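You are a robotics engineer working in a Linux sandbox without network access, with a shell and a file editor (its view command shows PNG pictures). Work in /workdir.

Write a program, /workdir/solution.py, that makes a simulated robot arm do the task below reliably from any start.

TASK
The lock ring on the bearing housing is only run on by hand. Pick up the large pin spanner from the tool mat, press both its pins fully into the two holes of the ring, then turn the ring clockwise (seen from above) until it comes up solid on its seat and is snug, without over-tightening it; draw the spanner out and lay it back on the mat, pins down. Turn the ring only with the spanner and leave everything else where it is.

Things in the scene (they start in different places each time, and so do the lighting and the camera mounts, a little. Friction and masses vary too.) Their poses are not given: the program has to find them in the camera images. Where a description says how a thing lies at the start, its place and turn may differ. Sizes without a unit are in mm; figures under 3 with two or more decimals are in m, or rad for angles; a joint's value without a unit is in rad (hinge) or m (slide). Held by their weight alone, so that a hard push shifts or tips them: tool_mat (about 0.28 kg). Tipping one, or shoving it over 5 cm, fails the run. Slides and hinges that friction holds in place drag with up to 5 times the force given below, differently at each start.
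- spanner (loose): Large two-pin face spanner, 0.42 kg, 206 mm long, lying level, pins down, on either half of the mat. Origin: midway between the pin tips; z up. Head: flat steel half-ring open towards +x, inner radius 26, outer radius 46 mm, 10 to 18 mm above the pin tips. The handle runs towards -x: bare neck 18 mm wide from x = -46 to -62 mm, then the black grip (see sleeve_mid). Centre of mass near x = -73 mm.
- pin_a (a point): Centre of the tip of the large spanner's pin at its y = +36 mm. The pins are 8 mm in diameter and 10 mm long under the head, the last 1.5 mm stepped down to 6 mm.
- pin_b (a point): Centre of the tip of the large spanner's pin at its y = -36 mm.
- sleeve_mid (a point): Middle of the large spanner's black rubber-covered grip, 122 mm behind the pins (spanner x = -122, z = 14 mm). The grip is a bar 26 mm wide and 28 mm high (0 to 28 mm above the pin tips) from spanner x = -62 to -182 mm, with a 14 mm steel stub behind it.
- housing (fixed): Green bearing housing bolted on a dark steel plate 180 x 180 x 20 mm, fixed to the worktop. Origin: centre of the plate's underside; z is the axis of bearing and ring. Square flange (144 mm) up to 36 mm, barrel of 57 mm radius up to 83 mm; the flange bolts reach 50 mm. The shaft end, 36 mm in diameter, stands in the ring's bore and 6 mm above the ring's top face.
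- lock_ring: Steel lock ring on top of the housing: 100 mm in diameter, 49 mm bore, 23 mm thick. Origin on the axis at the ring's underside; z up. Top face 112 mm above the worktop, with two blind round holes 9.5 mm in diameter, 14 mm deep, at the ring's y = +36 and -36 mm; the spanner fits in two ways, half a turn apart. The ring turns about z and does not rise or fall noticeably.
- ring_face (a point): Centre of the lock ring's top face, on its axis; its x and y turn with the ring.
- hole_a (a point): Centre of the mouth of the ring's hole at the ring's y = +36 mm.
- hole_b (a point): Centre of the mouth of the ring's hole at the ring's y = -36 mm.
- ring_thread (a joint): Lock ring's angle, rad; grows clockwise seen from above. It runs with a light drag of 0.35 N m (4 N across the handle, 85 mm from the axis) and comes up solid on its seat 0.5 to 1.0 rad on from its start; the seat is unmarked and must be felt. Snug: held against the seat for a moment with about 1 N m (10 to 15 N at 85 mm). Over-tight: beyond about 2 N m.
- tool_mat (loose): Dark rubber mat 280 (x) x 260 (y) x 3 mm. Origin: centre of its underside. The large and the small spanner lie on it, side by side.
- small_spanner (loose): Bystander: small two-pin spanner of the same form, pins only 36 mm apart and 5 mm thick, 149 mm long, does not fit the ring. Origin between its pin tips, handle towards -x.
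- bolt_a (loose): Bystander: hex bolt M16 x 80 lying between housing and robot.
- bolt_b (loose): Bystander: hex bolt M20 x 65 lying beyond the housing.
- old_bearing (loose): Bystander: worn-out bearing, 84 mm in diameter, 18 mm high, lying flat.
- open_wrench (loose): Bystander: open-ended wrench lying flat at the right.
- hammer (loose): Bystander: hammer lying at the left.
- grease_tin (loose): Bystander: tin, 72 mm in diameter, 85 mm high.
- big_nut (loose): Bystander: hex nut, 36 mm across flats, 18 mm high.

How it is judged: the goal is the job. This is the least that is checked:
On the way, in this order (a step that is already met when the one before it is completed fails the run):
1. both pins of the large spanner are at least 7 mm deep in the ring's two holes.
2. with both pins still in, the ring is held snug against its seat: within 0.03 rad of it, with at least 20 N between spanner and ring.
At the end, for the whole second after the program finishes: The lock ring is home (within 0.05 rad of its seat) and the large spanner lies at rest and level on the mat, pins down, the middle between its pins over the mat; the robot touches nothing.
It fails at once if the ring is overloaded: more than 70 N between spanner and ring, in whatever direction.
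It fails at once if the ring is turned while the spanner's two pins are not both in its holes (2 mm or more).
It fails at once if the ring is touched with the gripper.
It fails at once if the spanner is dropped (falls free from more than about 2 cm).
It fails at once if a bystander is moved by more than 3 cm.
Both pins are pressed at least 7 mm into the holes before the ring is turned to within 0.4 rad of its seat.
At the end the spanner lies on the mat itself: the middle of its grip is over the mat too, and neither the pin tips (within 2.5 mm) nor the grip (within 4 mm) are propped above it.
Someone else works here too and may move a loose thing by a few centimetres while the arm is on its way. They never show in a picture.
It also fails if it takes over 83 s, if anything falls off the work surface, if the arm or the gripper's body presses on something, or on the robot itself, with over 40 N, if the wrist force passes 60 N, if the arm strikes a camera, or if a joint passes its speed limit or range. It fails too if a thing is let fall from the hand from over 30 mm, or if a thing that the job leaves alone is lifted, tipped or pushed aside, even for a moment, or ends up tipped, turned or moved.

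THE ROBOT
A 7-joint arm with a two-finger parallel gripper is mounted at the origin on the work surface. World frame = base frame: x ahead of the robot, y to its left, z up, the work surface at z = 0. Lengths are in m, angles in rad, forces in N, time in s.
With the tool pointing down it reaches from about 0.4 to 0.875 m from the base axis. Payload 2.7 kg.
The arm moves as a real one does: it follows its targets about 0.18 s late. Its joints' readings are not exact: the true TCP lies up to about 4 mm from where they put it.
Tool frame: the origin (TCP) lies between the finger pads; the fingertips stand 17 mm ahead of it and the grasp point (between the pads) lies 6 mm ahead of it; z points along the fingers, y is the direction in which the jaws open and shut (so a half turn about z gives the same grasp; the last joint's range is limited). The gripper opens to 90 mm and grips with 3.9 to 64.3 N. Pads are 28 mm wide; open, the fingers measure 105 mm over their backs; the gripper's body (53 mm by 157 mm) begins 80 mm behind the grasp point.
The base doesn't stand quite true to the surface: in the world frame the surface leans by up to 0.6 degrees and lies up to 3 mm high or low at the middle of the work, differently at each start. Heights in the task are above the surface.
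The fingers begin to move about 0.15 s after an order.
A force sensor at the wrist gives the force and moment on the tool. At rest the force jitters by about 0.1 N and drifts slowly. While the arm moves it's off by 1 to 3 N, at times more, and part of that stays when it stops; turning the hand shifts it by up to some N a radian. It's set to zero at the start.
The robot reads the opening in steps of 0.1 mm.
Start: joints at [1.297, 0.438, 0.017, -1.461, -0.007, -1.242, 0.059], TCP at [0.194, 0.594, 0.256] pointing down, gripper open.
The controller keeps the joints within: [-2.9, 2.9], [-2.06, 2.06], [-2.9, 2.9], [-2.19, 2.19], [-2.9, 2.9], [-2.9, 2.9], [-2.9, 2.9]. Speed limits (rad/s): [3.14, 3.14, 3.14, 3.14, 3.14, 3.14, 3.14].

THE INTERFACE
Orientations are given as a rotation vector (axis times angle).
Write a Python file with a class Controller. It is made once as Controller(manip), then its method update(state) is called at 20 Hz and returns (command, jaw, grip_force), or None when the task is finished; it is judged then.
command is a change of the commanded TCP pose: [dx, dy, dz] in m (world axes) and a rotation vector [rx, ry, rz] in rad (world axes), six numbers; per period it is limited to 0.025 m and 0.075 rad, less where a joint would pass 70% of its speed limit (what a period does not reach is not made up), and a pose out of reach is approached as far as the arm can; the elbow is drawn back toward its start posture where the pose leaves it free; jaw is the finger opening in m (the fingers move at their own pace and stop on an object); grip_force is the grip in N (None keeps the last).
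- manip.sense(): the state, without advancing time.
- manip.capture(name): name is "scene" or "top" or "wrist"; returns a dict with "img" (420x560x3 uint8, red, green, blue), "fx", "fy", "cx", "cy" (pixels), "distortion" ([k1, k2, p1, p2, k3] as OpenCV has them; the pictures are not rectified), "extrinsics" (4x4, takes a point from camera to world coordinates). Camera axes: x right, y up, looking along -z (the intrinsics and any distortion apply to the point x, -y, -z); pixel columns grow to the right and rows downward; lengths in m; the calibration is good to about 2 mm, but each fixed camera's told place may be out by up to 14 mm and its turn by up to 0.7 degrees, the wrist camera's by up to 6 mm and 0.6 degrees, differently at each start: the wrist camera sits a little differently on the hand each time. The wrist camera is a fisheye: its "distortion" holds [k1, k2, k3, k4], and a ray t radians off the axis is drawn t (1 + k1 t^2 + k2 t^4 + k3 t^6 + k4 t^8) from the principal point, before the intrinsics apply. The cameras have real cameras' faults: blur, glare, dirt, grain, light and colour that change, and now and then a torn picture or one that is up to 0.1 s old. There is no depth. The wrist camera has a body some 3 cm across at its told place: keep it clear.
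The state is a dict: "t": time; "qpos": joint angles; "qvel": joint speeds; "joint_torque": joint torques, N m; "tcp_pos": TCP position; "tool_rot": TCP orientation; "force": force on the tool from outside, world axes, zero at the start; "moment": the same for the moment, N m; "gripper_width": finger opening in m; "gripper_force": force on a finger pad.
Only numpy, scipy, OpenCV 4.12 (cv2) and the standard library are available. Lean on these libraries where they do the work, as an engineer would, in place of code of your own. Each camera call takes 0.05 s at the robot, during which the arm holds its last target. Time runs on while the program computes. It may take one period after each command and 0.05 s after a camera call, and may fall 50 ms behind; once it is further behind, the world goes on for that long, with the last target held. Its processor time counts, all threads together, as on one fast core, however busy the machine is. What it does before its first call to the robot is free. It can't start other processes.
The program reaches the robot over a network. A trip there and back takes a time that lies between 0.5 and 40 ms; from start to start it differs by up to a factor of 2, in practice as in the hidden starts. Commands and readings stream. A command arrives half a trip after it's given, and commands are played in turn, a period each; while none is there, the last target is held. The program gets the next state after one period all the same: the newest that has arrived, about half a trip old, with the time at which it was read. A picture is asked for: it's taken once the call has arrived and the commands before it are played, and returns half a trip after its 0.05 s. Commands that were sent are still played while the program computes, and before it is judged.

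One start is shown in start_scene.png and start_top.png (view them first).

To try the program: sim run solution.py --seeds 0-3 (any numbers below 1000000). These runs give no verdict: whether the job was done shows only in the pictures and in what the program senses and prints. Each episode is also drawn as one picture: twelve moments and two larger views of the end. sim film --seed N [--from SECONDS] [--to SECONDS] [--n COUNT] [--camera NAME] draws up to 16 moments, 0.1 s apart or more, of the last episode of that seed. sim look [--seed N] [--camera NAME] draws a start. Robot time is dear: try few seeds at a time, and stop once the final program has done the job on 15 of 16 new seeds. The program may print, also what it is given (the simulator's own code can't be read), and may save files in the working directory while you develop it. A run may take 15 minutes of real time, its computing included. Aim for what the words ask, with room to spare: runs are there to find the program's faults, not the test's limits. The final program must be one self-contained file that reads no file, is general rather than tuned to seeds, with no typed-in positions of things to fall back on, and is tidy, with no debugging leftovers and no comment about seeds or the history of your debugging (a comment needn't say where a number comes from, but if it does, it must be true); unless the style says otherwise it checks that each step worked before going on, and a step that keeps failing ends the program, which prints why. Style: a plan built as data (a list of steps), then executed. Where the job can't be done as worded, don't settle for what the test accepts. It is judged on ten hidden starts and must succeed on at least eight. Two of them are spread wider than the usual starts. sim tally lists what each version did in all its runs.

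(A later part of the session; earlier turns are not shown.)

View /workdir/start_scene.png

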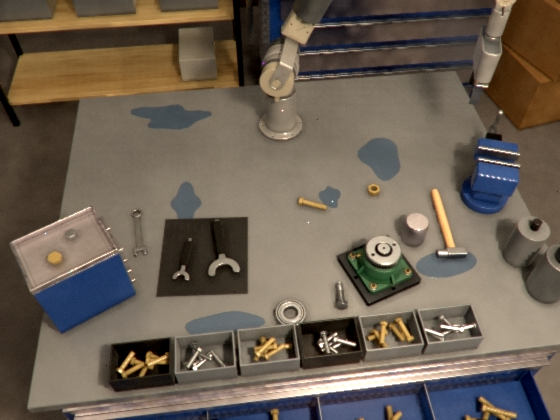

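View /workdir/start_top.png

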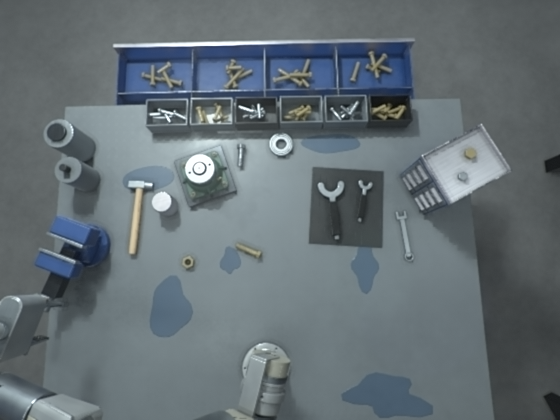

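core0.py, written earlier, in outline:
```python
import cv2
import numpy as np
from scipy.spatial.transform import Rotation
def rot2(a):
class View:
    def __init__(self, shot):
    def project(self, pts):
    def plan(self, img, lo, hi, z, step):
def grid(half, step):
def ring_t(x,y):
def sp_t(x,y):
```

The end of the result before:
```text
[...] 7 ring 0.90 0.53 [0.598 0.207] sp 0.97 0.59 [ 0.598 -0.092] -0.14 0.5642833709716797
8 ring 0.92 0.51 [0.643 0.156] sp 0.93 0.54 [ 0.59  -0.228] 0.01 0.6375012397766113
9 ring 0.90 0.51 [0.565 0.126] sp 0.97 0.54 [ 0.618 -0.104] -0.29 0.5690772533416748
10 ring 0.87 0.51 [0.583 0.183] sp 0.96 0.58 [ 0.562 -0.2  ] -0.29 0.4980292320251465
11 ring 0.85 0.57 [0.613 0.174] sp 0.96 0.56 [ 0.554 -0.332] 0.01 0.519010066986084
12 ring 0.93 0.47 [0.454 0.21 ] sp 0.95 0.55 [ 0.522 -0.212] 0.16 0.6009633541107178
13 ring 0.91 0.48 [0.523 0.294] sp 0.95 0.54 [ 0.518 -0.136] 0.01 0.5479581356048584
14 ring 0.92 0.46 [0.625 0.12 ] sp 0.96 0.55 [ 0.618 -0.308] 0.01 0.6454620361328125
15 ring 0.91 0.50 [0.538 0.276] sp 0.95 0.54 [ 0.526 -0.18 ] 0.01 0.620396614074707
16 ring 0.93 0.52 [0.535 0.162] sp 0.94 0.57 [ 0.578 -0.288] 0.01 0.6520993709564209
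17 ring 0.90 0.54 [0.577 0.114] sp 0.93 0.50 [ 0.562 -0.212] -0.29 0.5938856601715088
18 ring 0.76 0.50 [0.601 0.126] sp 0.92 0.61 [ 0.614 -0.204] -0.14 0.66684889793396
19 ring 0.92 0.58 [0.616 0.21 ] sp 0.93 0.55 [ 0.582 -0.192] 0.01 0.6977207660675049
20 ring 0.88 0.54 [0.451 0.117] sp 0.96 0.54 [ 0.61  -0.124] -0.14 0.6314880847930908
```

```bash
cd /workdir; cat core0.py > probe1.py; cat >> probe1.py <<'E'
import pickle
np.set_printoptions(precision=4,suppress=True)
def down(yaw): return Rotation.from_euler('z',yaw)*Rotation.from_euler('x',np.pi)
class Controller:
    def __init__(s,m):
        s.m=m; s.st=m.sense(); s.p=s.st['tcp_pos'].copy(); s.R=Rotation.from_rotvec(s.st['tool_rot']); s.jaw=.09; s.g=s.run(); s.log=[]; s.shots=[]
    def update(s,st):
        s.st=st; s.log.append(dict(st,cp=s.p.copy(),cr=s.R.as_rotvec()))
        try: c=next(s.g)
        except StopIteration:
            pickle.dump((s.log,s.shots),open('d/p1_%d.pkl'%(int(abs(s.shots[0][1]['extrinsics'][0][3])*1e7)%100000),'wb')); return None
        return c,s.jaw,64.
    def cap(s,n,tag):
        c=s.m.capture(n); s.shots.append((tag,c,s.m.sense())); return View(c)
    def wait(s,t):
        for _ in range(int(t*20)): yield np.zeros(6)
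    def move(s,p,yaw,v=.3):
        p=np.array(p);d=np.r_[p-s.p,(down(yaw)*s.R.inv()).as_rotvec()]
        n=int(20*max(np.linalg.norm(d[:3])/v*1.6,np.linalg.norm(d[3:])/1.*1.6,.6))
        for w in np.diff(.5-.5*np.cos(np.linspace(0,np.pi,n+1))):
            s.p=s.p+d[:3]*w; s.R=Rotation.from_rotvec(d[3:]*w)*s.R
            yield d*w
        yield from s.wait(.6)
        print(s.st['t'],p,s.st['tcp_pos']-p,(Rotation.from_rotvec(s.st['tool_rot'])*s.R.inv()).as_rotvec(),s.st['qpos'],s.st['force'],s.st['moment'],s.st['gripper_width'])
    def run(s):
        v=s.cap('top','top');lo=np.array([.25,-.6]);hi=np.array([.95,.6])
        r=match(v.plan(v.grey,lo,hi,.112,.003),ring_t,.062,.003,[0])[1]+lo
        q=match(v.plan(v.grey,lo,hi,.021,.004),sp_t,.076,.004,np.arange(-3.14,3.14,.15)); sp,a=q[1]+lo,q[2]
        yield from s.move(np.r_[s.p[:2],.32],1.25)
        yield from s.move([r[0]-.05,r[1],.30],0)
        yield from s.move([r[0]-.05,r[1],.18],0)
        v=s.cap('wrist','ring'); q=match(v.plan(v.grey,r-.11,r+.11,.112,.001),ring_t,.062,.001,[0]); print(q,r); r=q[1]+r-.11
        yield from s.move([r[0]-.085,r[1],.16],0)
        s.cap('wrist','ring2')
        yield from s.move(np.r_[sp+rot2(a)@[-.085,0],.16],a)
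        v=s.cap('wrist','sp'); q=match(v.plan(v.grey,sp-.14,sp+.14,.021,.001),sp_t,.076,.001,a+np.arange(-.3,.3,.02)); print(q,sp); sp,a=q[1]+sp-.14,q[2]
        s.jaw=.06
        yield from s.move(np.r_[sp+rot2(a)@[-.085,0],.07],a)
        v=s.cap('wrist','sp2'); q=match(v.plan(v.grey,sp-.14,sp+.14,.021,.001),sp_t,.076,.001,a+np.arange(-.1,.1,.01)); print(q,sp); sp,a=q[1]+sp-.14,q[2]
        g=sp+rot2(a)@[-.085,0]
        yield from s.move(np.r_[g,.027],a,.1)
        s.cap('wrist','sp3'); s.jaw=0
        yield from s.wait(1.2)
        s.cap('wrist','sp4')
        yield from s.move(np.r_[g,.06],a,.1)
        s.cap('wrist','sp5')
        yield from s.move(np.r_[g,.19],a)
        s.cap('wrist','sp6')
        yield from s.move([r[0]-.115,r[1],.18],0)
        s.cap('wrist','r3')
        yield from s.move([r[0]-.115,r[1],.155],0)
        s.cap('wrist','r4')
        yield from s.move([r[0]-.085,r[1],.155],0)
        s.cap('wrist','r5')
        yield from s.move([r[0]-.085,r[1],.147],0)
        s.cap('wrist','r6')
        yield from s.move(np.r_[r+rot2(-1)@[-.085,0],.18],-1)
        yield from s.move(np.r_[g,.19],a)
        yield from s.move(np.r_[g,.028],a,.2)
        s.jaw=.06
        yield from s.wait(1)
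E
sim run probe1.py --seeds 1-2; ls d pics
```

```text
seed 1: ran (32.85 s, 0.79 s of it while the program computed)
  peaks (forces smoothed over 0.04 s; joint_speed as a share of its limit): {'wrist_N': 5.92, 'joint_speed': 0.4}
  printed:
    1.625 [0.1934 0.5939 0.32  ] [0.0002 0.0003 0.0004] [ 0.0008 -0.0002 -0.0002] [ 1.291   0.4025  0.0256 -1.3596 -0.0102 -1.3787  0.0667] [0.048  0.1278 0.0895] [ 0.0032 -0.0016 -0.0016] 0.089562
    5.025 [0.416 0.114 0.3  ] [0.0015 0.0016 0.    ] [-0.0002  0.0002 -0.0005] [ 0.6736  0.1004 -0.3475 -1.812   0.036  -1.2356  0.3164] [-0.5898 -0.0553  0.0086] [ 0.0012 -0.0029 -0.0042] 0.089562
    6.225 [0.416 0.114 0.18 ] [0.0006 0.0003 0.0017] [ 0.0002 -0.0036  0.0007] [ 0.5996  0.2104 -0.287  -1.9957  0.072  -0.9416  0.2756] [-0.6952  0.2534  0.1059] [-0.0055  0.009  -0.0074] 0.089562
    (np.float32(0.76428676), array([0.119, 0.093]), 0, np.float32(0.15961453)) [0.466 0.114]
    7.525 [0.39  0.097 0.16 ] [0.0003 0.0002 0.0009] [ 0.0004 -0.0017 -0.0013] [ 0.5943  0.1875 -0.2951 -2.0844  0.0703 -0.8771  0.2604] [-0.7895  0.0741 -0.0285] [ 0.0001  0.0066 -0.0054] 0.089562
    10.0167 [ 0.565  -0.1968  0.16  ] [ 0.0008  0.0003 -0.0005] [-0.      0.0002  0.0009] [-0.1402  0.5159 -0.1971 -1.61    0.113  -1.0271 -0.3818] [-0.7405  0.2034 -0.0388] [-0.0039  0.004   0.0007] 0.089562
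    (np.float32(0.9465552), array([0.149, 0.121]), np.float64(-0.030000000000001747), np.float32(0.22636221)) [ 0.65  -0.196]
    11.575 [ 0.574  -0.2125  0.07  ] [0.0004 0.001  0.0009] [ 0.0014 -0.0023 -0.0013] [-0.2138  0.6269 -0.1242 -1.6564  0.0986 -0.8626 -0.3474] [-0.4962 -0.0628  0.0909] [-0.0045  0.0085 -0.0022] 0.059944
    (np.float32(0.88488734), array([0.141, 0.14 ]), np.float64(-0.030000000000001803), np.float32(0.2152852)) [ 0.659 -0.215]
    13.0917 [ 0.575  -0.2125  0.027 ] [-0.0001  0.0004 -0.    ] [ 0.0002 -0.0003 -0.    ] [-0.2458  0.6795 -0.0777 -1.6839  0.0698 -0.7806 -0.3258] [-0.542   0.2753  0.0957] [-0.0012 -0.0015  0.0007] 0.059944
    15.6917 [ 0.575  -0.2125  0.06  ] [-0.0001  0.0004  0.0004] [ 0.0001 -0.001  -0.0001] [-0.271   0.6251 -0.0412 -1.6777  0.0329 -0.8386 -0.2963] [-0.4806  0.0404 -4.5043] [0.0006 0.0811 0.0039] 0.025606
    17.0333 [ 0.575  -0.2125  0.19  ] [-0.0002  0.0005  0.0004] [ 0.0002 -0.0007 -0.0001] [-0.2796  0.474  -0.0287 -1.5724  0.0152 -1.0948 -0.282 ] [-0.5676 -0.0887 -4.234 ] [-0.0007  0.0767 -0.006 ] 0.025606
    19.725 [0.36  0.097 0.18 ] [-0.0001 -0.0004  0.002 ] [-0.0007 -0.0047  0.0007] [ 0.3727  0.0485 -0.0209 -2.1671 -0.0016 -0.9218  0.3521] [-0.607  -0.0076 -4.3508] [-0.0098  0.0823 -0.0004] 0.025606
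    21.0167 [0.36  0.097 0.155] [0.0003 0.0003 0.001 ] [ 0.0001 -0.0021 -0.0002] [ 0.4815  0.1097 -0.1366 -2.1791  0.019  -0.8519  0.3335] [-0.6026 -0.2252 -3.9684] [-0.0094  0.0836 -0.0107] 0.025606
    22.3167 [0.39  0.097 0.155] [0.0001 0.0002 0.0009] [-0.0001 -0.0018 -0.0004] [ 0.4526  0.1645 -0.1383 -2.1155  0.0289 -0.8616  0.2978] [-0.6819 -0.0558 -4.2446] [-0.0054  0.0721 -0.0064] 0.025606
    23.6167 [0.39  0.097 0.147] [ 0.0004 -0.      0.001 ] [-0.     -0.0018 -0.0013] [ 0.4526  0.1776 -0.1399 -2.1236  0.0323 -0.8405  0.2946] [-0.4941  0.0937 -3.9618] [-0.0129  0.0758  0.0004] 0.025606
    25.9083 [0.4291 0.1685 0.18  ] [-0.0008  0.0009 -0.0001] [-0.0007  0.0012 -0.0018] [ 0.6262  0.2521 -0.2076 -1.9407  0.0628 -0.9563  1.3904] [-0.7545  0.7455 -4.3119] [ 0.0602  0.0456 -0.0099] 0.025606
    28.6583 [ 0.575  -0.2125  0.19  ] [0.0003 0.0007 0.0012] [-0.0001 -0.002   0.0016] [-0.2615  0.4778 -0.0537 -1.5667  0.0284 -1.0958 -0.2937] [-0.5092 -0.0566 -4.2193] [-0.0016  0.0805 -0.0087] 0.025606
    30.5083 [ 0.575  -0.2125  0.028 ] [0.0003 0.0004 0.0011] [-0.     -0.0022  0.0012] [-0.2805  0.6664 -0.0276 -1.695   0.0252 -0.7785 -0.2913] [-0.4753  0.1523 -4.1147] [-0.0047  0.075  -0.0062] 0.025606
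seed 2: ran (34.73 s, 0.82 s of it while the program computed)
  peaks (forces smoothed over 0.04 s; joint_speed as a share of its limit): {'wrist_N': 5.62, 'joint_speed': 0.46}
  printed:
    1.7083 [0.1934 0.5939 0.32  ] [0.0002 0.0003 0.0004] [ 0.0009 -0.0002 -0.0002] [ 1.291   0.4025  0.0257 -1.3595 -0.0102 -1.3788  0.0667] [-0.0379 -0.1233 -0.1717] [0.0038 0.0045 0.0002] 0.089562
    4.5083 [0.374 0.222 0.3  ] [-0.0001  0.0004  0.0008] [ 0.0015 -0.0006 -0.0017] [ 0.8988  0.0949 -0.3044 -1.8135  0.031  -1.2364  0.5872] [-0.0368 -0.0715  0.1972] [-0.0082 -0.0011 -0.0014] 0.089562
    5.7083 [0.374 0.222 0.18 ] [0.0005 0.0004 0.0017] [ 0.0005 -0.0034  0.0006] [ 0.8371  0.2103 -0.2537 -1.9927  0.063  -0.9429  0.5513] [-0.0773 -0.2881  0.2838] [-0.0118 -0.0014 -0.0064] 0.089562
    (np.float32(0.7584737), array([0.094, 0.1  ]), 0, np.float32(0.060934246)) [0.424 0.222]
    7.0083 [0.323 0.212 0.16 ] [-0.0001  0.0011  0.0008] [ 0.0003 -0.0014  0.0011] [ 0.9031  0.1495 -0.2523 -2.1252  0.0479 -0.8708  0.6216] [-0.0311 -0.1927  0.0843] [-0.0074 -0.0071 -0.0003] 0.089562
    10.35 [ 0.4818 -0.2681  0.16  ] [ 0.0011  0.     -0.001 ] [0.0001 0.0021 0.001 ] [-0.221   0.4641 -0.3033 -1.7158  0.1598 -0.9879 -0.4436] [-0.3479 -0.1817 -0.3112] [ 0.0098  0.0019 -0.0052] 0.089562
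    (np.float32(0.94151247), array([0.12 , 0.134]), np.float64(-0.08000000000000157), np.float32(0.24356984)) [ 0.566 -0.28 ]
    11.875 [ 0.4613 -0.2792  0.07  ] [0.0007 0.0008 0.0012] [ 0.0007 -0.0032 -0.0005] [-0.3388  0.533  -0.1909 -1.8412  0.141  -0.7779 -0.5237] [ 0.0527 -0.2568  0.2457] [-0.0035  0.0028 -0.0019] 0.059944
    (np.float32(0.9229771), array([0.141, 0.14 ]), np.float64(-0.08000000000000163), np.float32(0.17645727)) [ 0.546 -0.286]
    13.3667 [ 0.4623 -0.2792  0.027 ] [-0.0002  0.0005 -0.0002] [ 0.0005  0.0001 -0.    ] [-0.3836  0.5916 -0.1311 -1.8716  0.116  -0.686  -0.5025] [-0.2016 -0.2155  0.1008] [-0.0042 -0.0028 -0.0073] 0.059944
    15.9667 [ 0.4623 -0.2792  0.06  ] [-0.      0.0004  0.0004] [ 0.0002 -0.0009 -0.    ] [-0.4121  0.5286 -0.0921 -1.8657  0.069  -0.7496 -0.4622] [-0.2477 -0.1297 -3.9607] [ 0.0089  0.0659 -0.0048] 0.025488
    17.3083 [ 0.4623 -0.2792  0.19  ] [-0.0012 -0.0006  0.0003] [-0.0003  0.0001 -0.0026] [-0.4143  0.3559 -0.0892 -1.7577  0.0359 -1.0295 -0.4339] [-0.1528 -0.1274 -4.1398] [0.014  0.064  0.0037] 0.025488
    20.75 [0.293 0.212 0.18 ] [0.     0.0004 0.0008] [-0.0004 -0.0016  0.0006] [ 0.8498  0.0481 -0.1332 -2.1722  0.0063 -0.9208  0.7124] [-0.2011 -0.1976 -3.9975] [-0.0038  0.0599 -0.0008] 0.025488
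    22.0417 [0.293 0.212 0.155] [0.0003 0.0005 0.0011] [ 0.0003 -0.0021 -0.    ] [ 0.9736  0.1114 -0.2667 -2.1829  0.0375 -0.8497  0.6837] [-0.1145 -0.3487 -3.8935] [0.0034 0.0596 0.002 ] 0.025488
    23.3417 [0.323 0.212 0.155] [0.0001 0.0004 0.0009] [ 0.     -0.0018  0.    ] [ 0.923   0.1619 -0.2765 -2.1278  0.0568 -0.8573  0.6128] [-0.2966 -0.1248 -3.704 ] [-0.0098  0.0561 -0.0028] 0.025488
    24.6417 [0.323 0.212 0.147] [0.0003 0.0003 0.001 ] [-0.     -0.0018 -0.0003] [ 0.923   0.1761 -0.2787 -2.1357  0.0635 -0.8359  0.6062] [-0.0918 -0.2695 -3.6865] [-0.0059  0.0682 -0.0019] 0.025488
    26.9333 [0.3621 0.2835 0.18  ] [-0.0001  0.0004 -0.0013] [-0.0046  0.0018 -0.0009] [ 1.0166  0.2817 -0.3284 -1.9213  0.1068 -0.96    1.6394] [-0.691  -0.3368 -4.0974] [ 0.0401  0.0447 -0.0017] 0.025488
    30.5333 [ 0.4623 -0.2792  0.19  ] [ 0.001   0.0002 -0.0004] [0.0004 0.0011 0.0014] [-0.2903  0.3939 -0.2485 -1.7253  0.1096 -1.0371 -0.4979] [-0.4168  0.032  -4.0269] [ 0.0105  0.0542 -0.0048] 0.025488
    32.3833 [ 0.4623 -0.2792  0.028 ] [0.0004 0.0008 0.0006] [ 0.0012 -0.0022 -0.0015] [-0.3863  0.5875 -0.1273 -1.872   0.1144 -0.6876 -0.4994] [-0.349   0.0105 -3.9257] [ 0.0086  0.0664 -0.0062] 0.025488
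seed 1 drawn, picture: /workdir/pics/film_4_1.png
seed 2 drawn, picture: /workdir/pics/film_4_2.png
2 run
d:
p0_34995.pkl
p0_97906.pkl
p1_34995.pkl
p1_81663.pkl

pics:
film_4_1.png
film_4_2.png
look_1.png
look_10.png
look_11.png
look_12.png
look_13.png
look_14.png
look_15.png
look_16.png
look_17.png
look_18.png
look_19.png
look_2.png
look_20.png
look_3.png
look_4.png
look_5.png
look_6.png
look_7.png
look_8.png
look_9.png
```

```bash
cd /workdir; python3 -c "
import cv2,numpy as np,pickle
for k,f in enumerate(['d/p1_34995.pkl','d/p1_81663.pkl']):
  log,sh=pickle.load(open(f,'rb'))
  ims=[cv2.putText(c['img'][...,::-1].copy(),t,(5,20),0,.7,(0,255,255),2) for t,c,s in sh[1:]]
  cv2.imwrite('m%d.png'%k,np.vstack([np.hstack(ims[i*3:i*3+3]) for i in range(4)]))"
```

View /workdir/m0.png

View /workdir/m1.png

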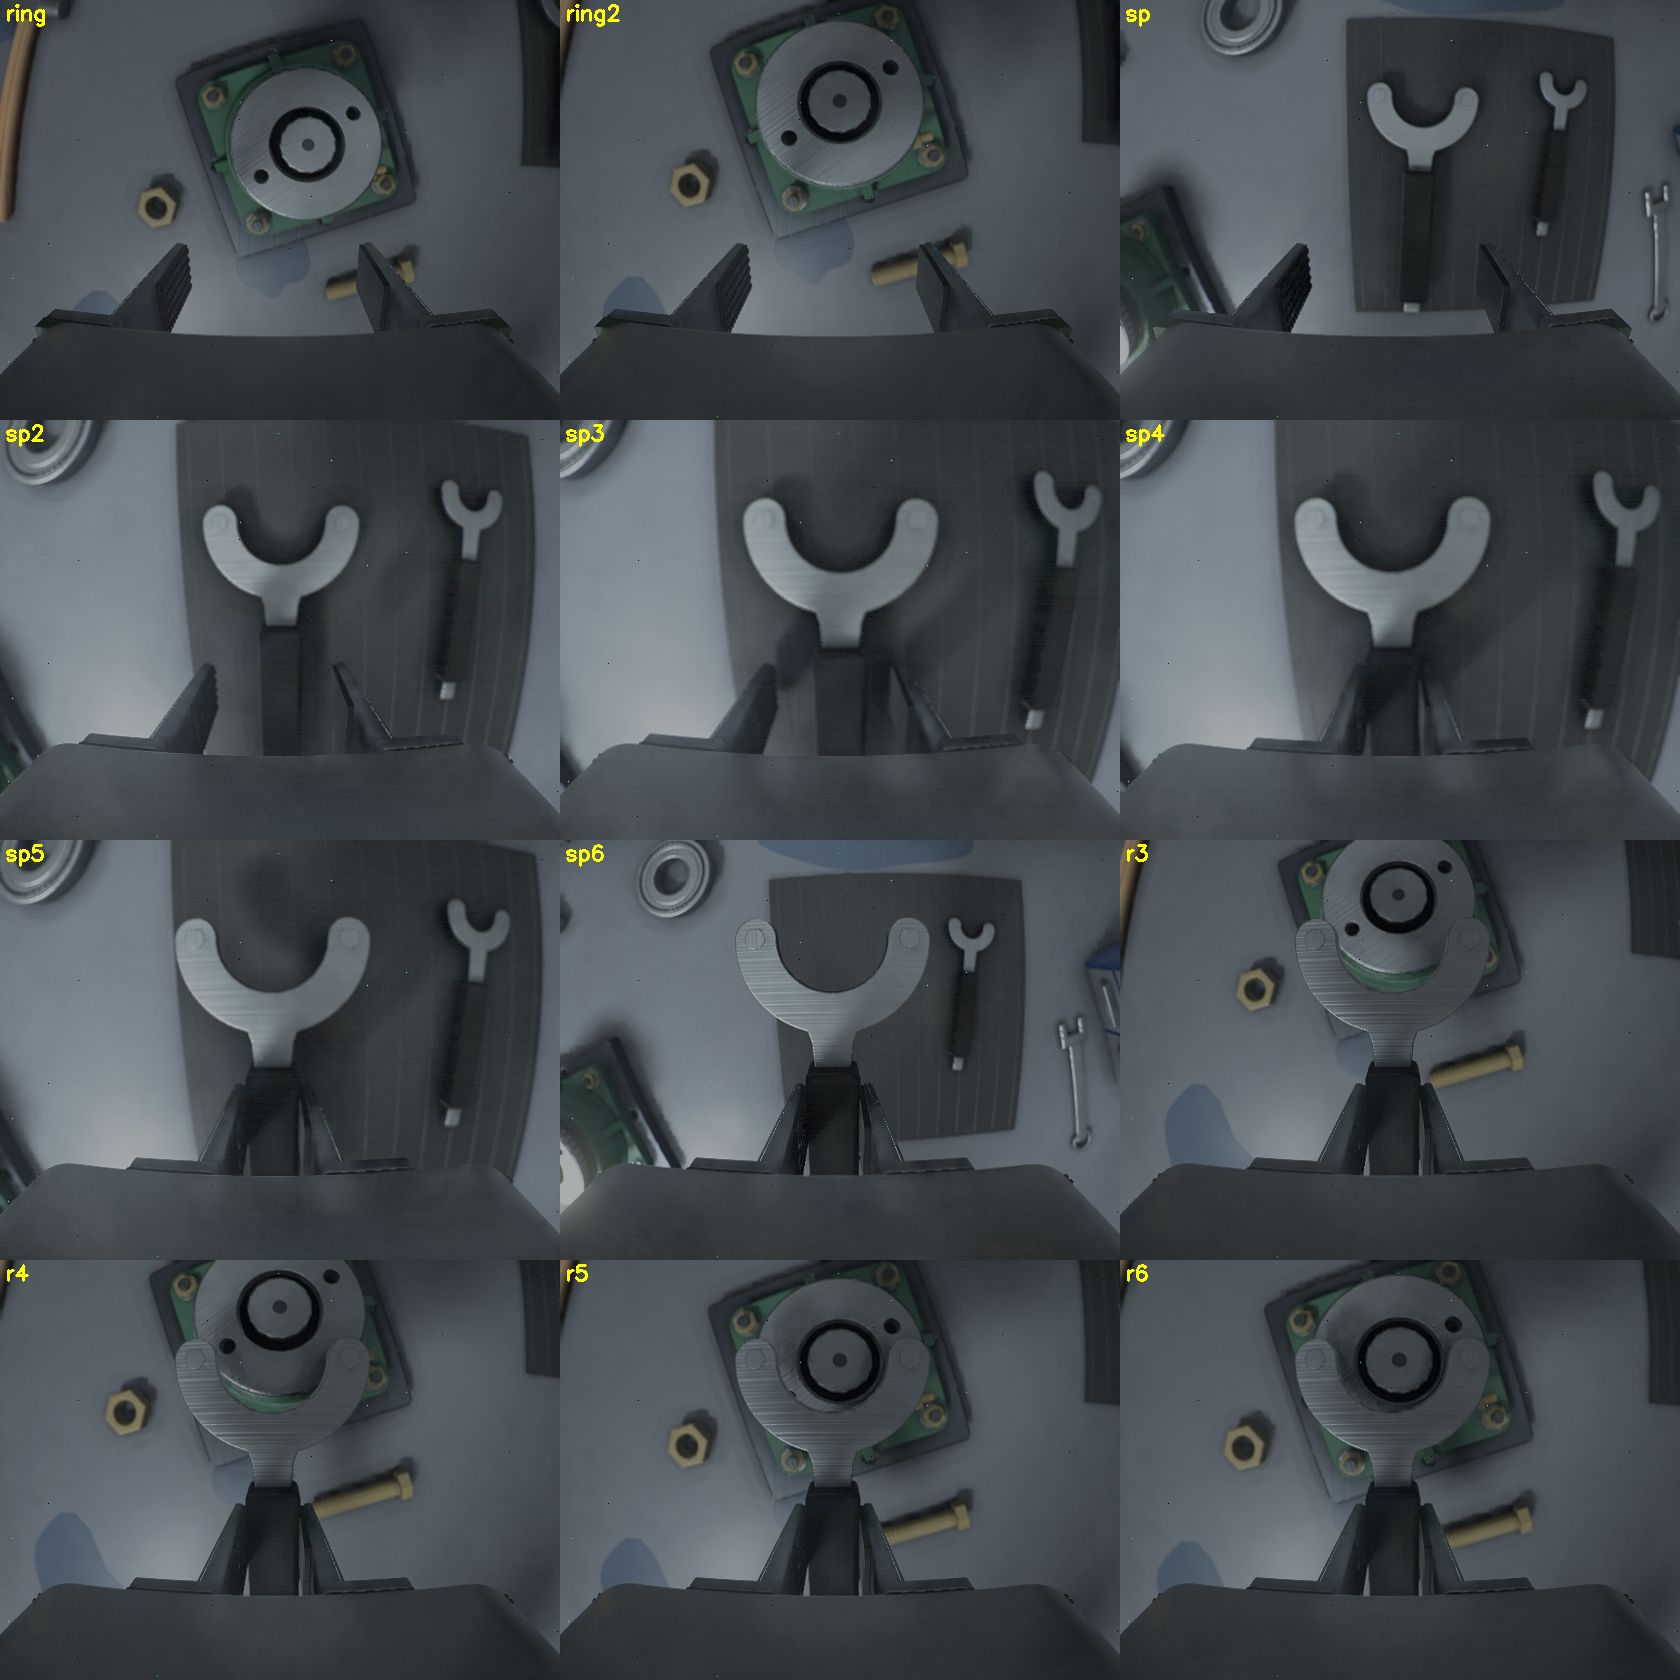

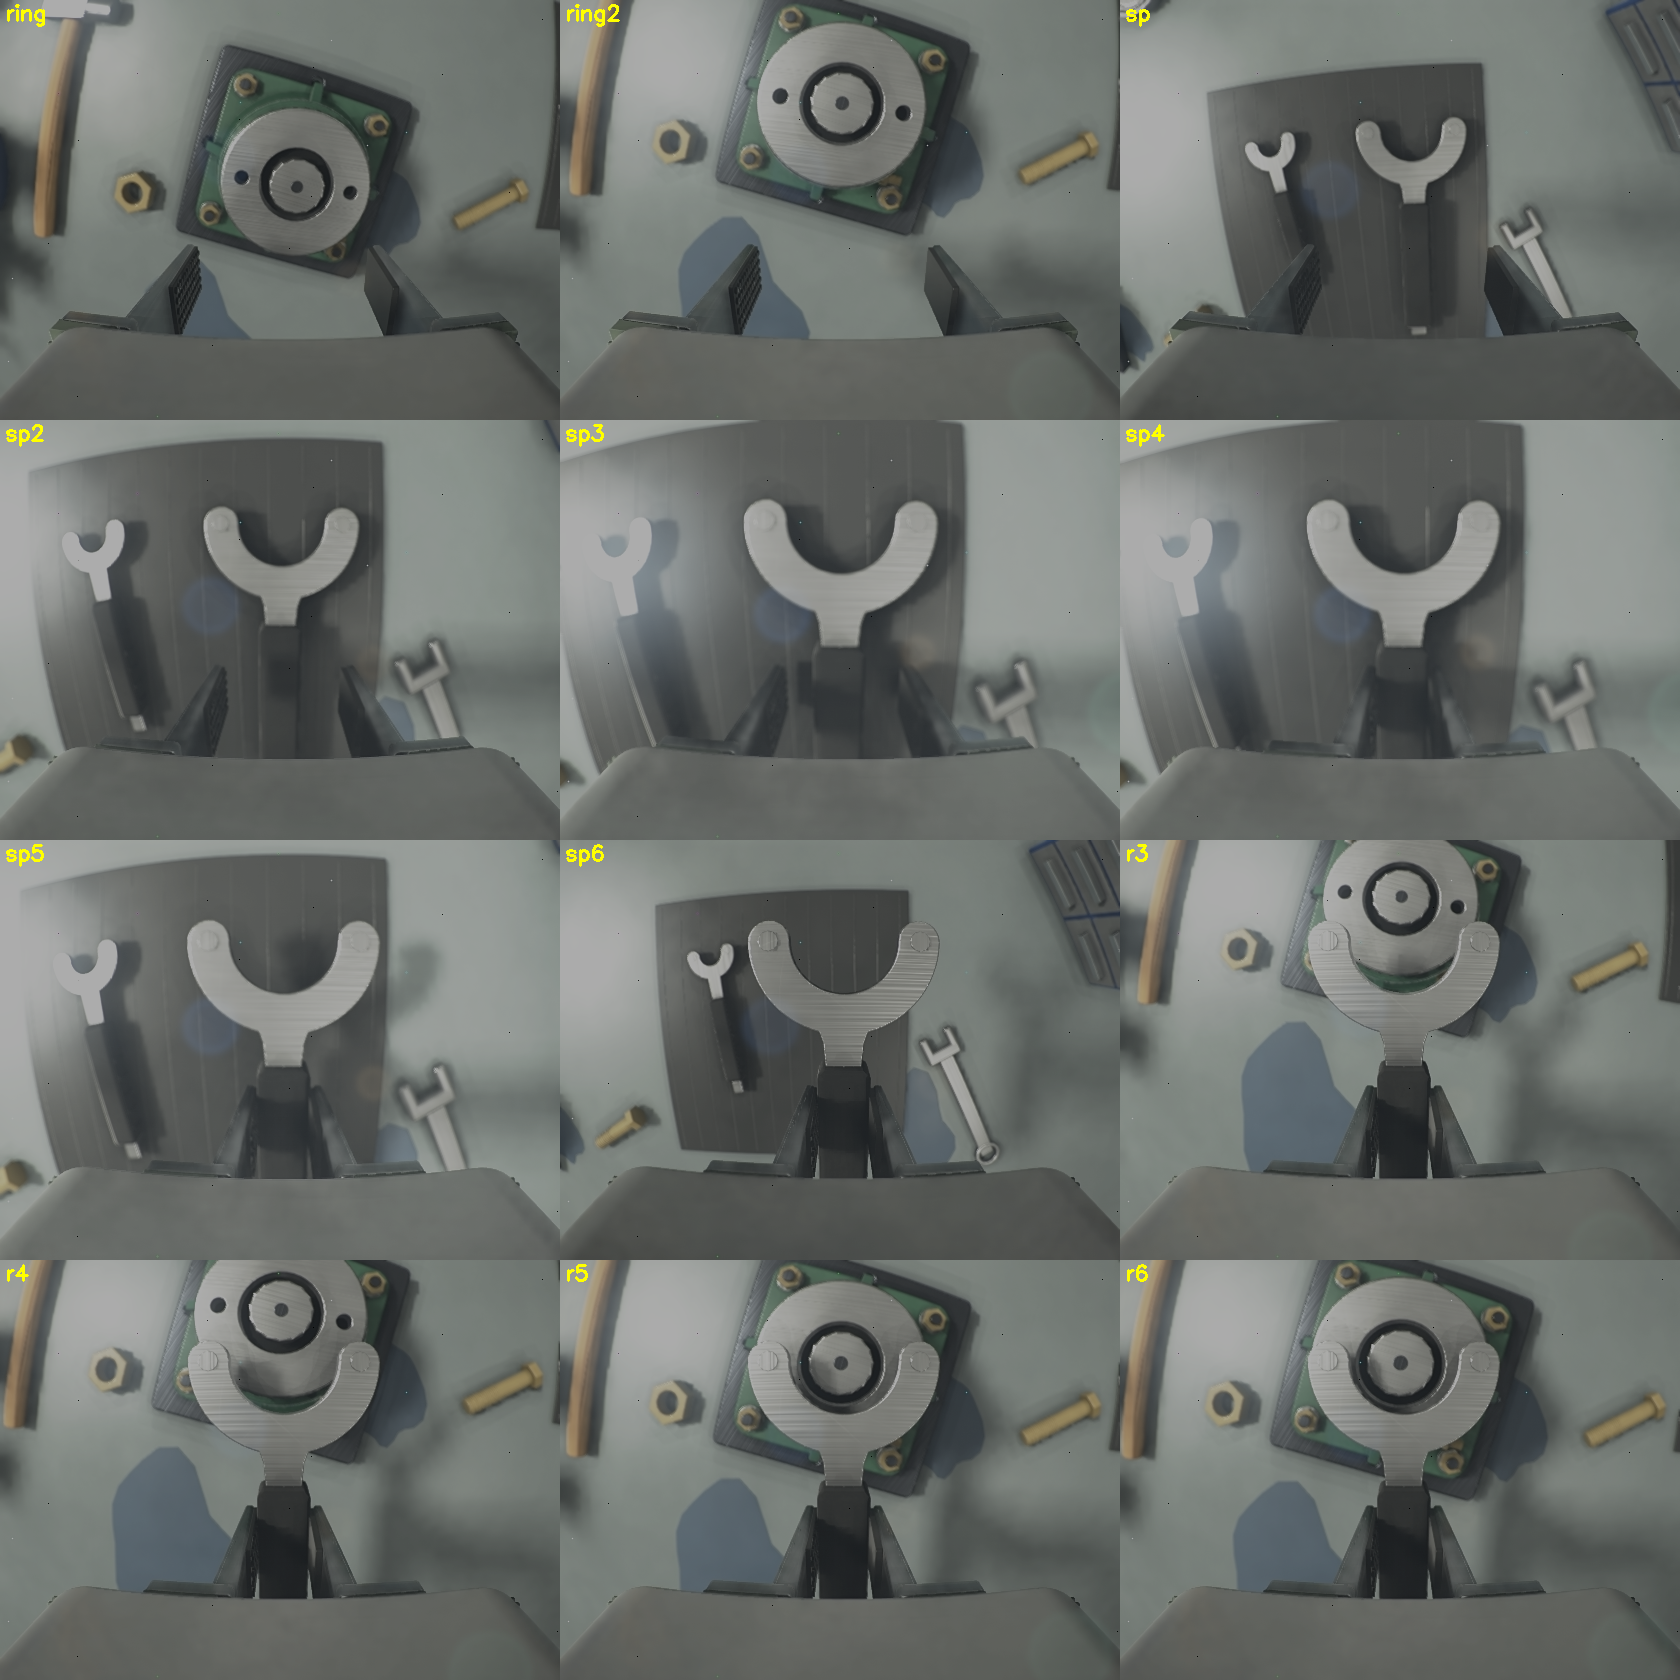

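```bash
cd /workdir; cat > t1.py <<'E'
from core0 import *
import pickle,time
from scipy.ndimage import map_coordinates, gaussian_filter1d
from scipy.optimize import least_squares
np.set_printoptions(precision=2,suppress=True,linewidth=160)
def arc(c,r,a0,a1,sign):
    a=np.linspace(a0,a1,max(int(abs(a1-a0)*r/.0012),4),endpoint=False); u=np.c_[np.cos(a),np.sin(a)]
    return np.c_[np.array(c)+r*u,sign*u]
pi=np.pi
SP=np.vstack([arc((0,0),.026,pi/2,1.5*pi,-1),arc((0,0),.046,pi/2,pi-.3,1),arc((0,0),.046,pi+.3,1.5*pi,1),arc((0,.036),.01,-pi/2,pi/2,1),arc((0,-.036),.01,-pi/2,pi/2,1)])
BORE=arc((0,0),.0245,0,2*pi,-1);RIM=arc((0,0),.05,0,2*pi,1);H=np.vstack([arc((0,s*.036),.00475,0,2*pi,-1) for s in (1,-1)])
def fit(v,M,pose):
    g=cv2.GaussianBlur(cv2.medianBlur(v.grey,3),(0,0),.7); p=np.r_[pose,0]
    for reach in (.004,.002,.0012):
        R=rot2(p[3]); P=M[:,:2]@R.T+p[:2]; N=M[:,2:]@R.T; s=np.arange(-reach-.001,reach+.00101,.0001)
        Q=P[:,None]+N[:,None]*s[None,:,None]; uv=v.project(np.dstack([Q,np.full(Q.shape[:2],p[2])]))
        d=-gaussian_filter1d(map_coordinates(g,[uv[...,1],uv[...,0]],order=1,mode='nearest'),3,axis=1,order=1)[:,10:-10]
        k=d.argmax(1); st=d.max(1); ok=(k>0)&(k<d.shape[1]-1)&(st>.25*np.median(st))
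        E=Q[np.arange(len(M)),k+10][ok]; c=v.pose[:3,3]; z0=p[2]
        def res(q):
            W=c[:2]+(E-c[:2])*(q[2]-c[2])/(z0-c[2]); L=(W-q[:2])@rot2(q[3])
            return (((L-M[ok,:2])*M[ok,2:]).sum(1)-q[4])*1000
        r=least_squares(res,p,loss='cauchy',f_scale=reach*150,x_scale=[1e-3,1e-3,3e-3,.03,1e-3]); p=r.x
    return p,(abs(r.fun)<.4).sum()/len(M),np.median(abs(r.fun))
if __name__=='__main__':
 for f in ['d/p1_34995.pkl','d/p1_81663.pkl']:
  log,sh=pickle.load(open(f,'rb'))
  for t,c,s in sh[1:]:
    v=View(c); cc=v.pose[:2,3]
    Rt=Rotation.from_rotvec(s['tool_rot'])
    if t[0]=='r':
        q=match(v.plan(v.grey,cc-.13,cc+.13,.112,.001),ring_t,.062,.001,[0]); xy=q[1]+cc-.13
        a=.58 if '349' in f else -.14
        for nm,M in (('b+h',np.vstack([BORE,H,H])),('all',np.vstack([BORE,H,RIM])),('h',H)):
            try:
                p,a1,a2=fit(v,M,[*xy,.112,a]); print(t,nm,p*1000,'%.2f %.2f'%(a1,a2))
            except Exception as e: print(e)
    else:
        z=.021 if t<'sp5' else s['tcp_pos'][2]-.006
        q=match(v.plan(v.grey,cc-.13,cc+.13,z,.002),sp_t,.076,.002,np.arange(-.3,.3,.05)); xy=q[1]+cc-.13
        t0=time.time();p,a1,a2=fit(v,SP,[*xy,z,q[2]]); print(t,p*1000,'%.2f %.2f'%(a1,a2),Rt.inv().apply(p[:3]-s['tcp_pos'])*1000,Rt.inv().apply(v.pose[:3,3]-s['tcp_pos'])*1000,time.time()-t0)
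E
python3 t1.py; python3 -c "import matplotlib; print(matplotlib.__version__)"
python3 -c "
import pickle,numpy as np
np.set_printoptions(precision=2,suppress=True,linewidth=160)
log,sh=pickle.load(open('d/p1_34995.pkl','rb'))
for l in log:
  if 21<l['t']<24.5: print('%.2f'%l['t'],l['cp']*1000,(l['tcp_pos']-l['cp'])*1000,l['force'],l['moment']*10)
"
```

```text
ring b+h [475.2   96.72 110.24 614.13   0.16] 1.00 0.05
ring all [474.81  96.42 105.05 613.73  -0.35] 0.77 0.16
ring h [475.29  96.77 110.39 614.5    0.14] 1.00 0.05
ring2 b+h [475.27  96.98 110.53 613.9    0.16] 1.00 0.06
ring2 all [475.41  96.96 105.5  611.88  -0.45] 0.78 0.14
ring2 h [475.32  97.   110.5  613.67   0.18] 1.00 0.06
sp [ 659.14 -215.07   16.12  -30.82    0.15] 1.00 0.07 [ 92.89  19.44 142.89] [  76.26    0.19 -162.38] 0.026105880737304688
sp2 [ 659.61 -215.03   16.38  -31.57    0.19] 0.99 0.09 [85.41  0.79 54.09] [  76.53    0.23 -162.43] 0.027877092361450195
sp3 [ 659.83 -215.11   16.61  -30.56    0.21] 0.95 0.07 [85.1   0.59 10.03] [  76.53    0.28 -162.33] 0.02736496925354004
sp4 [ 660.25 -210.95   18.53  -25.67    0.2 ] 0.97 0.08 [85.22 -3.64  9.36] [  76.4     0.22 -162.07] 0.030892372131347656
sp5 [ 660.47 -211.08   51.52  -23.68   -0.01] 0.98 0.08 [85.35 -3.54  8.97] [  76.46    0.25 -162.15] 0.02845454216003418
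sp6 [ 660.32 -211.14  181.05  -21.65   -0.26] 0.92 0.07 [85.35 -3.43  9.37] [  76.45    0.26 -162.14] 0.02786421775817871
r3 b+h [475.32  97.17 109.89 613.12   0.25] 0.96 0.09
r3 all [476.24  97.14 104.07 609.4   -0.33] 0.54 0.17
r3 h [475.23  97.18 110.17 613.06   0.25] 1.00 0.06
r4 b+h [475.5   97.18 109.86 613.53   0.21] 0.95 0.10
r4 all [476.44  97.1  104.72 611.75  -0.34] 0.53 0.14
r4 h [475.43  97.21 110.16 613.23   0.18] 1.00 0.08
r5 b+h [475.23  97.02 110.54 615.95   0.14] 0.64 0.07
r5 all [474.3   96.18 109.2  642.01  -0.26] 0.34 0.39
r5 h [475.4   96.79 109.32 617.2    0.14] 0.65 0.06
r6 b+h [476.66  96.67 104.41 599.57   0.2 ] 0.50 0.18
r6 all [476.23  96.2  102.7  617.74   0.17] 0.38 0.29
r6 h [474.09  96.56 112.34 648.2    0.21] 0.58 0.09
ring b+h [ 406.93  211.51  110.   -138.95    0.21] 0.94 0.10
ring all [ 406.61  211.6   106.46 -132.72   -0.21] 0.71 0.20
ring h [ 406.95  211.5   110.13 -138.99    0.17] 0.98 0.09
ring2 b+h [ 407.06  211.68  110.15 -137.8     0.16] 0.94 0.12
ring2 all [ 407.32  211.75  106.13 -133.97   -0.28] 0.69 0.23
ring2 h [ 407.07  211.63  110.   -137.33    0.16] 0.96 0.07
sp [ 545.39 -286.84   14.05  -89.61    0.16] 0.90 0.13 [ 63.68   9.64 146.27] [  76.34    0.19 -161.25] 0.03101968765258789
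sp2 [ 545.87 -286.31   14.3   -90.22    0.26] 0.90 0.11 [84.5   1.08 56.48] [  76.57    0.22 -162.48] 0.032965898513793945
sp3 [ 546.02 -286.05   14.5   -91.42    0.28] 0.92 0.07 [84.44  0.69 11.93] [  76.54    0.27 -162.35] 0.029732704162597656
sp4 [ 546.35 -287.57   15.39  -83.33    0.27] 0.92 0.07 [84.41  2.02 12.63] [  76.52    0.26 -162.12] 0.03187274932861328
sp5 [ 546.33 -287.52   48.2   -83.95    0.1 ] 0.94 0.09 [84.27  1.91 12.66] [  76.44    0.22 -161.83] 0.031000852584838867
sp6 [ 545.17 -288.68  177.62  -86.36   -0.14] 0.83 0.08 [84.07  2.68 12.59] [  76.16    0.83 -162.17] 0.02937483787536621
r3 b+h [ 407.11  211.51  110.09 -137.22    0.23] 0.93 0.11
r3 all [ 407.85  211.63  105.77 -135.84   -0.22] 0.59 0.19
r3 h [ 407.14  211.48  109.82 -136.64    0.23] 1.00 0.07
r4 b+h [ 407.12  211.7   110.05 -136.66    0.18] 0.95 0.08
r4 all [ 407.84  211.86  106.37 -136.54   -0.23] 0.59 0.15
r4 h [ 407.14  211.65  109.96 -136.34    0.18] 0.96 0.08
r5 b+h [404.57 212.18 126.48 -90.96   0.15] 0.32 0.21
r5 all [ 403.9   211.81  116.77 -125.5    -0.37] 0.29 0.28
r5 h [ 405.49  211.4   113.38 -118.89    0.05] 0.15 0.44
r6 b+h [405.11 212.01 119.9  -87.61  -0.09] 0.37 0.26
r6 all [ 405.07  211.81  113.86 -108.68   -0.7 ] 0.35 0.20
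r6 h [406.18 210.33 110.23 -66.24  -0.13] 0.42 0.28
21.02 [360.  97. 155.] [0.31 0.32 1.04] [-0.6  -0.23 -3.97] [-0.09  0.84 -0.11]
21.17 [360.51  97.   155.  ] [-0.23  0.32  1.05] [-0.57 -0.09 -3.94] [-0.07  0.81 -0.01]
21.22 [362.01  97.   155.  ] [-1.74  0.32  1.05] [-0.5  -0.15 -3.89] [-0.08  0.75 -0.07]
21.27 [364.39  97.   155.  ] [-4.13  0.32  1.05] [-0.42 -0.16 -4.02] [-0.1   0.71 -0.04]
21.32 [367.5  97.  155. ] [-7.29  0.27  0.86] [-0.67 -0.25 -3.74] [-0.12  0.67 -0.06]
21.37 [371.12  97.   155.  ] [-11.06   0.21   0.3 ] [-0.42 -0.18 -3.68] [-0.05  0.55 -0.02]
21.42 [375.  97. 155.] [-15.22   0.13  -0.7 ] [-1.43 -0.29 -4.06] [-0.47  1.92 -0.05]
21.47 [378.88  97.   155.  ] [-18.06   0.5   -1.38] [-1.86 -0.13 -4.5 ] [-0.08  2.25  0.02]
21.52 [382.5  97.  155. ] [-18.55   1.05  -1.33] [-1.62  0.24 -4.61] [-0.03  1.66 -0.  ]
21.57 [385.61  97.   155.  ] [-17.16   1.54  -0.86] [-1.14 -0.26 -4.18] [0.07 1.1  0.05]
21.62 [387.99  97.   155.  ] [-14.6    1.86  -0.34] [-0.99 -0.1  -4.19] [ 0.11  0.68 -0.06]
21.67 [389.49  97.   155.  ] [-11.5    1.9    0.06] [-0.19  0.27 -3.8 ] [0.16 0.09 0.  ]
21.72 [390.  97. 155.] [-8.37  1.64  0.29] [-0.41 -0.04 -3.6 ] [0.02 0.49 0.01]
21.77 [390.  97. 155.] [-5.31  1.32  0.39] [-0.17 -0.02 -4.02] [-0.07  0.29 -0.08]
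21.82 [390.  97. 155.] [-2.93  1.    0.44] [-0.06  0.2  -3.88] [-0.08  0.2  -0.01]
21.87 [390.  97. 155.] [-1.36  0.71  0.48] [-0.37 -0.14 -3.92] [-0.15  0.28 -0.01]
21.92 [390.  97. 155.] [-0.53  0.49  0.52] [-0.62  0.07 -4.05] [-0.16  0.42 -0.01]
21.97 [390.  97. 155.] [-0.2   0.34  0.57] [-0.72  0.06 -4.26] [-0.07  0.68  0.01]
22.02 [390.  97. 155.] [-0.08  0.23  0.64] [-0.81  0.07 -4.33] [-0.08  0.73 -0.07]
22.07 [390.  97. 155.] [-0.04  0.19  0.7 ] [-0.61  0.08 -4.21] [-0.13  0.7  -0.01]
22.12 [390.  97. 155.] [0.   0.17 0.75] [-0.74  0.13 -4.28] [-0.03  0.82 -0.01]
22.17 [390.  97. 155.] [0.05 0.17 0.8 ] [-0.67  0.08 -4.21] [-0.09  0.8   0.03]
22.22 [390.  97. 155.] [0.09 0.18 0.83] [-0.78  0.09 -4.18] [-0.04  0.78 -0.06]
22.27 [390.  97. 155.] [0.11 0.2  0.86] [-0.62  0.   -4.25] [-0.11  0.78 -0.01]
22.32 [390.  97. 155.] [0.14 0.2  0.88] [-0.68 -0.06 -4.24] [-0.05  0.72 -0.06]
22.47 [390.    97.   154.86] [0.17 0.21 1.05] [-0.82  0.07 -4.13] [-0.02  0.81 -0.09]
22.52 [390.    97.   154.46] [0.18 0.21 1.46] [-0.76 -0.02 -4.21] [-0.08  0.79 -0.03]
22.57 [390.    97.   153.83] [0.19 0.22 2.1 ] [-0.75  0.08 -4.26] [-0.08  0.74 -0.04]
22.62 [390.  97. 153.] [0.18 0.22 2.93] [-0.7   0.12 -4.16] [-0.02  0.83 -0.  ]
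22.67 [390.    97.   152.04] [0.19 0.23 3.89] [-0.75  0.01 -4.06] [-0.11  0.83  0.01]
22.72 [390.  97. 151.] [0.12 0.19 4.68] [-0.94 -0.15 -4.13] [-0.09  1.02 -0.01]
22.77 [390.    97.   149.96] [0.02 0.14 5.3 ] [-0.72  0.01 -3.97] [-0.15  0.84 -0.03]
22.82 [390.  97. 149.] [-0.11  0.21  5.71] [-1.11 -0.3  -3.8 ] [-0.44  1.61 -0.02]
22.87 [390.    97.   148.17] [0.51 0.62 5.89] [-0.52  0.11 -3.98] [0.04 0.85 0.03]
22.92 [390.    97.   147.54] [1.49 0.95 5.87] [-0.29  0.19 -4.01] [-0.03  0.53 -0.05]
22.97 [390.    97.   147.14] [2.28 1.25 5.6 ] [-0.48  0.29 -3.96] [-0.11  0.72  0.04]
23.02 [390.  97. 147.] [2.79 1.44 4.97] [-0.22  0.42 -3.92] [0.06 0.27 0.02]
23.07 [390.  97. 147.] [2.52 1.38 3.94] [-0.45  0.4  -4.1 ] [-0.02  0.53 -0.01]
23.12 [390.  97. 147.] [1.86 1.2  2.93] [-0.76  0.17 -4.44] [-0.06  0.84  0.01]
23.17 [390.  97. 147.] [1.29 1.01 2.14] [-0.51 -0.07 -4.27] [-0.09  0.92 -0.01]
23.22 [390.  97. 147.] [0.91 0.89 1.65] [-0.35  0.   -4.22] [-0.13  0.91  0.  ]
23.27 [390.  97. 147.] [0.75 0.64 1.4 ] [-0.5   0.08 -4.14] [-0.18  0.76  0.02]
23.32 [390.  97. 147.] [0.66 0.26 1.28] [-0.58 -0.08 -4.05] [-0.22  0.77 -0.05]
23.37 [390.  97. 147.] [0.61 0.08 1.2 ] [-0.54 -0.11 -4.04] [-0.2   0.77 -0.01]
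23.42 [390.  97. 147.] [0.54 0.02 1.15] [-0.5   0.08 -4.02] [-0.04  0.78 -0.02]
23.47 [390.  97. 147.] [ 0.48 -0.    1.1 ] [-0.51  0.05 -3.99] [-0.15  0.75 -0.03]
23.52 [390.  97. 147.] [ 0.44 -0.02  1.05] [-0.4   0.06 -4.11] [-0.12  0.76 -0.01]
23.57 [390.  97. 147.] [ 0.4  -0.04  1.02] [-0.62  0.13 -4.11] [-0.08  0.79 -0.05]
23.62 [390.  97. 147.] [ 0.36 -0.05  0.99] [-0.49  0.09 -3.96] [-0.13  0.76  0.  ]
23.76 [390.09  97.17 147.08] [ 0.21 -0.24  0.87] [-0.49  0.17 -4.  ] [-0.12  0.72  0.02]
23.81 [390.38  97.69 147.32] [-0.08 -0.75  0.62] [-0.46  0.1  -4.02] [-0.05  0.71  0.01]
23.86 [390.84  98.54 147.71] [-0.55 -1.61  0.23] [-0.57  0.18 -4.02] [-0.13  0.72 -0.07]
23.91 [391.49  99.72 148.26] [-1.19 -2.79 -0.31] [-0.5   0.15 -4.06] [-0.05  0.78  0.23]
23.96 [392.31 101.22 148.95] [-2.02 -4.29 -1.01] [-0.35  0.2  -4.2 ] [-0.06  0.81  0.02]
24.01 [393.29 103.03 149.78] [-3.07 -5.93 -1.94] [-0.29  0.25 -3.93] [-0.21  0.49  0.04]
24.06 [394.43 105.12 150.75] [-4.46 -7.53 -3.22] [-0.39  0.09 -4.26] [-0.06  0.47 -0.05]
24.11 [395.72 107.47 151.83] [-5.98 -9.33 -4.63] [-1.44 -0.41 -4.62] [-0.56  1.77  0.03]
24.16 [397.14 110.08 153.03] [ -6.9  -10.63  -5.63] [-0.99 -0.03 -4.15] [-0.08  0.73  0.01]
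24.21 [398.68 112.89 154.33] [ -7.69 -11.79  -6.25] [-0.95 -0.36 -3.96] [-0.25  1.06  0.03]
24.26 [400.33 115.9  155.72] [ -8.16 -12.79  -6.7 ] [-0.53 -0.24 -3.76] [-0.19  0.82 -0.01]
24.31 [402.06 119.08 157.19] [ -8.56 -13.68  -7.11] [-0.22 -0.53 -4.03] [-0.11  0.83  0.04]
24.36 [403.87 122.38 158.71] [ -8.94 -14.47  -7.47] [-0.7  -0.55 -4.53] [-0.1   0.79 -0.04]
24.41 [405.73 125.79 160.28] [ -9.28 -15.15  -7.79] [-0.62  0.06 -4.54] [-0.05  0.8   0.06]
24.46 [407.62 129.26 161.88] [ -9.56 -15.71  -8.06] [-0.47 -0.31 -3.95] [-0.08  0.85 -0.05]
Traceback (most recent call last):
  File "<string>", line 1, in <module>
    import matplotlib; print(matplotlib.__version__)
    ^^^^^^^^^^^^^^^^^
ModuleNotFoundError: No module named 'matplotlib'
```

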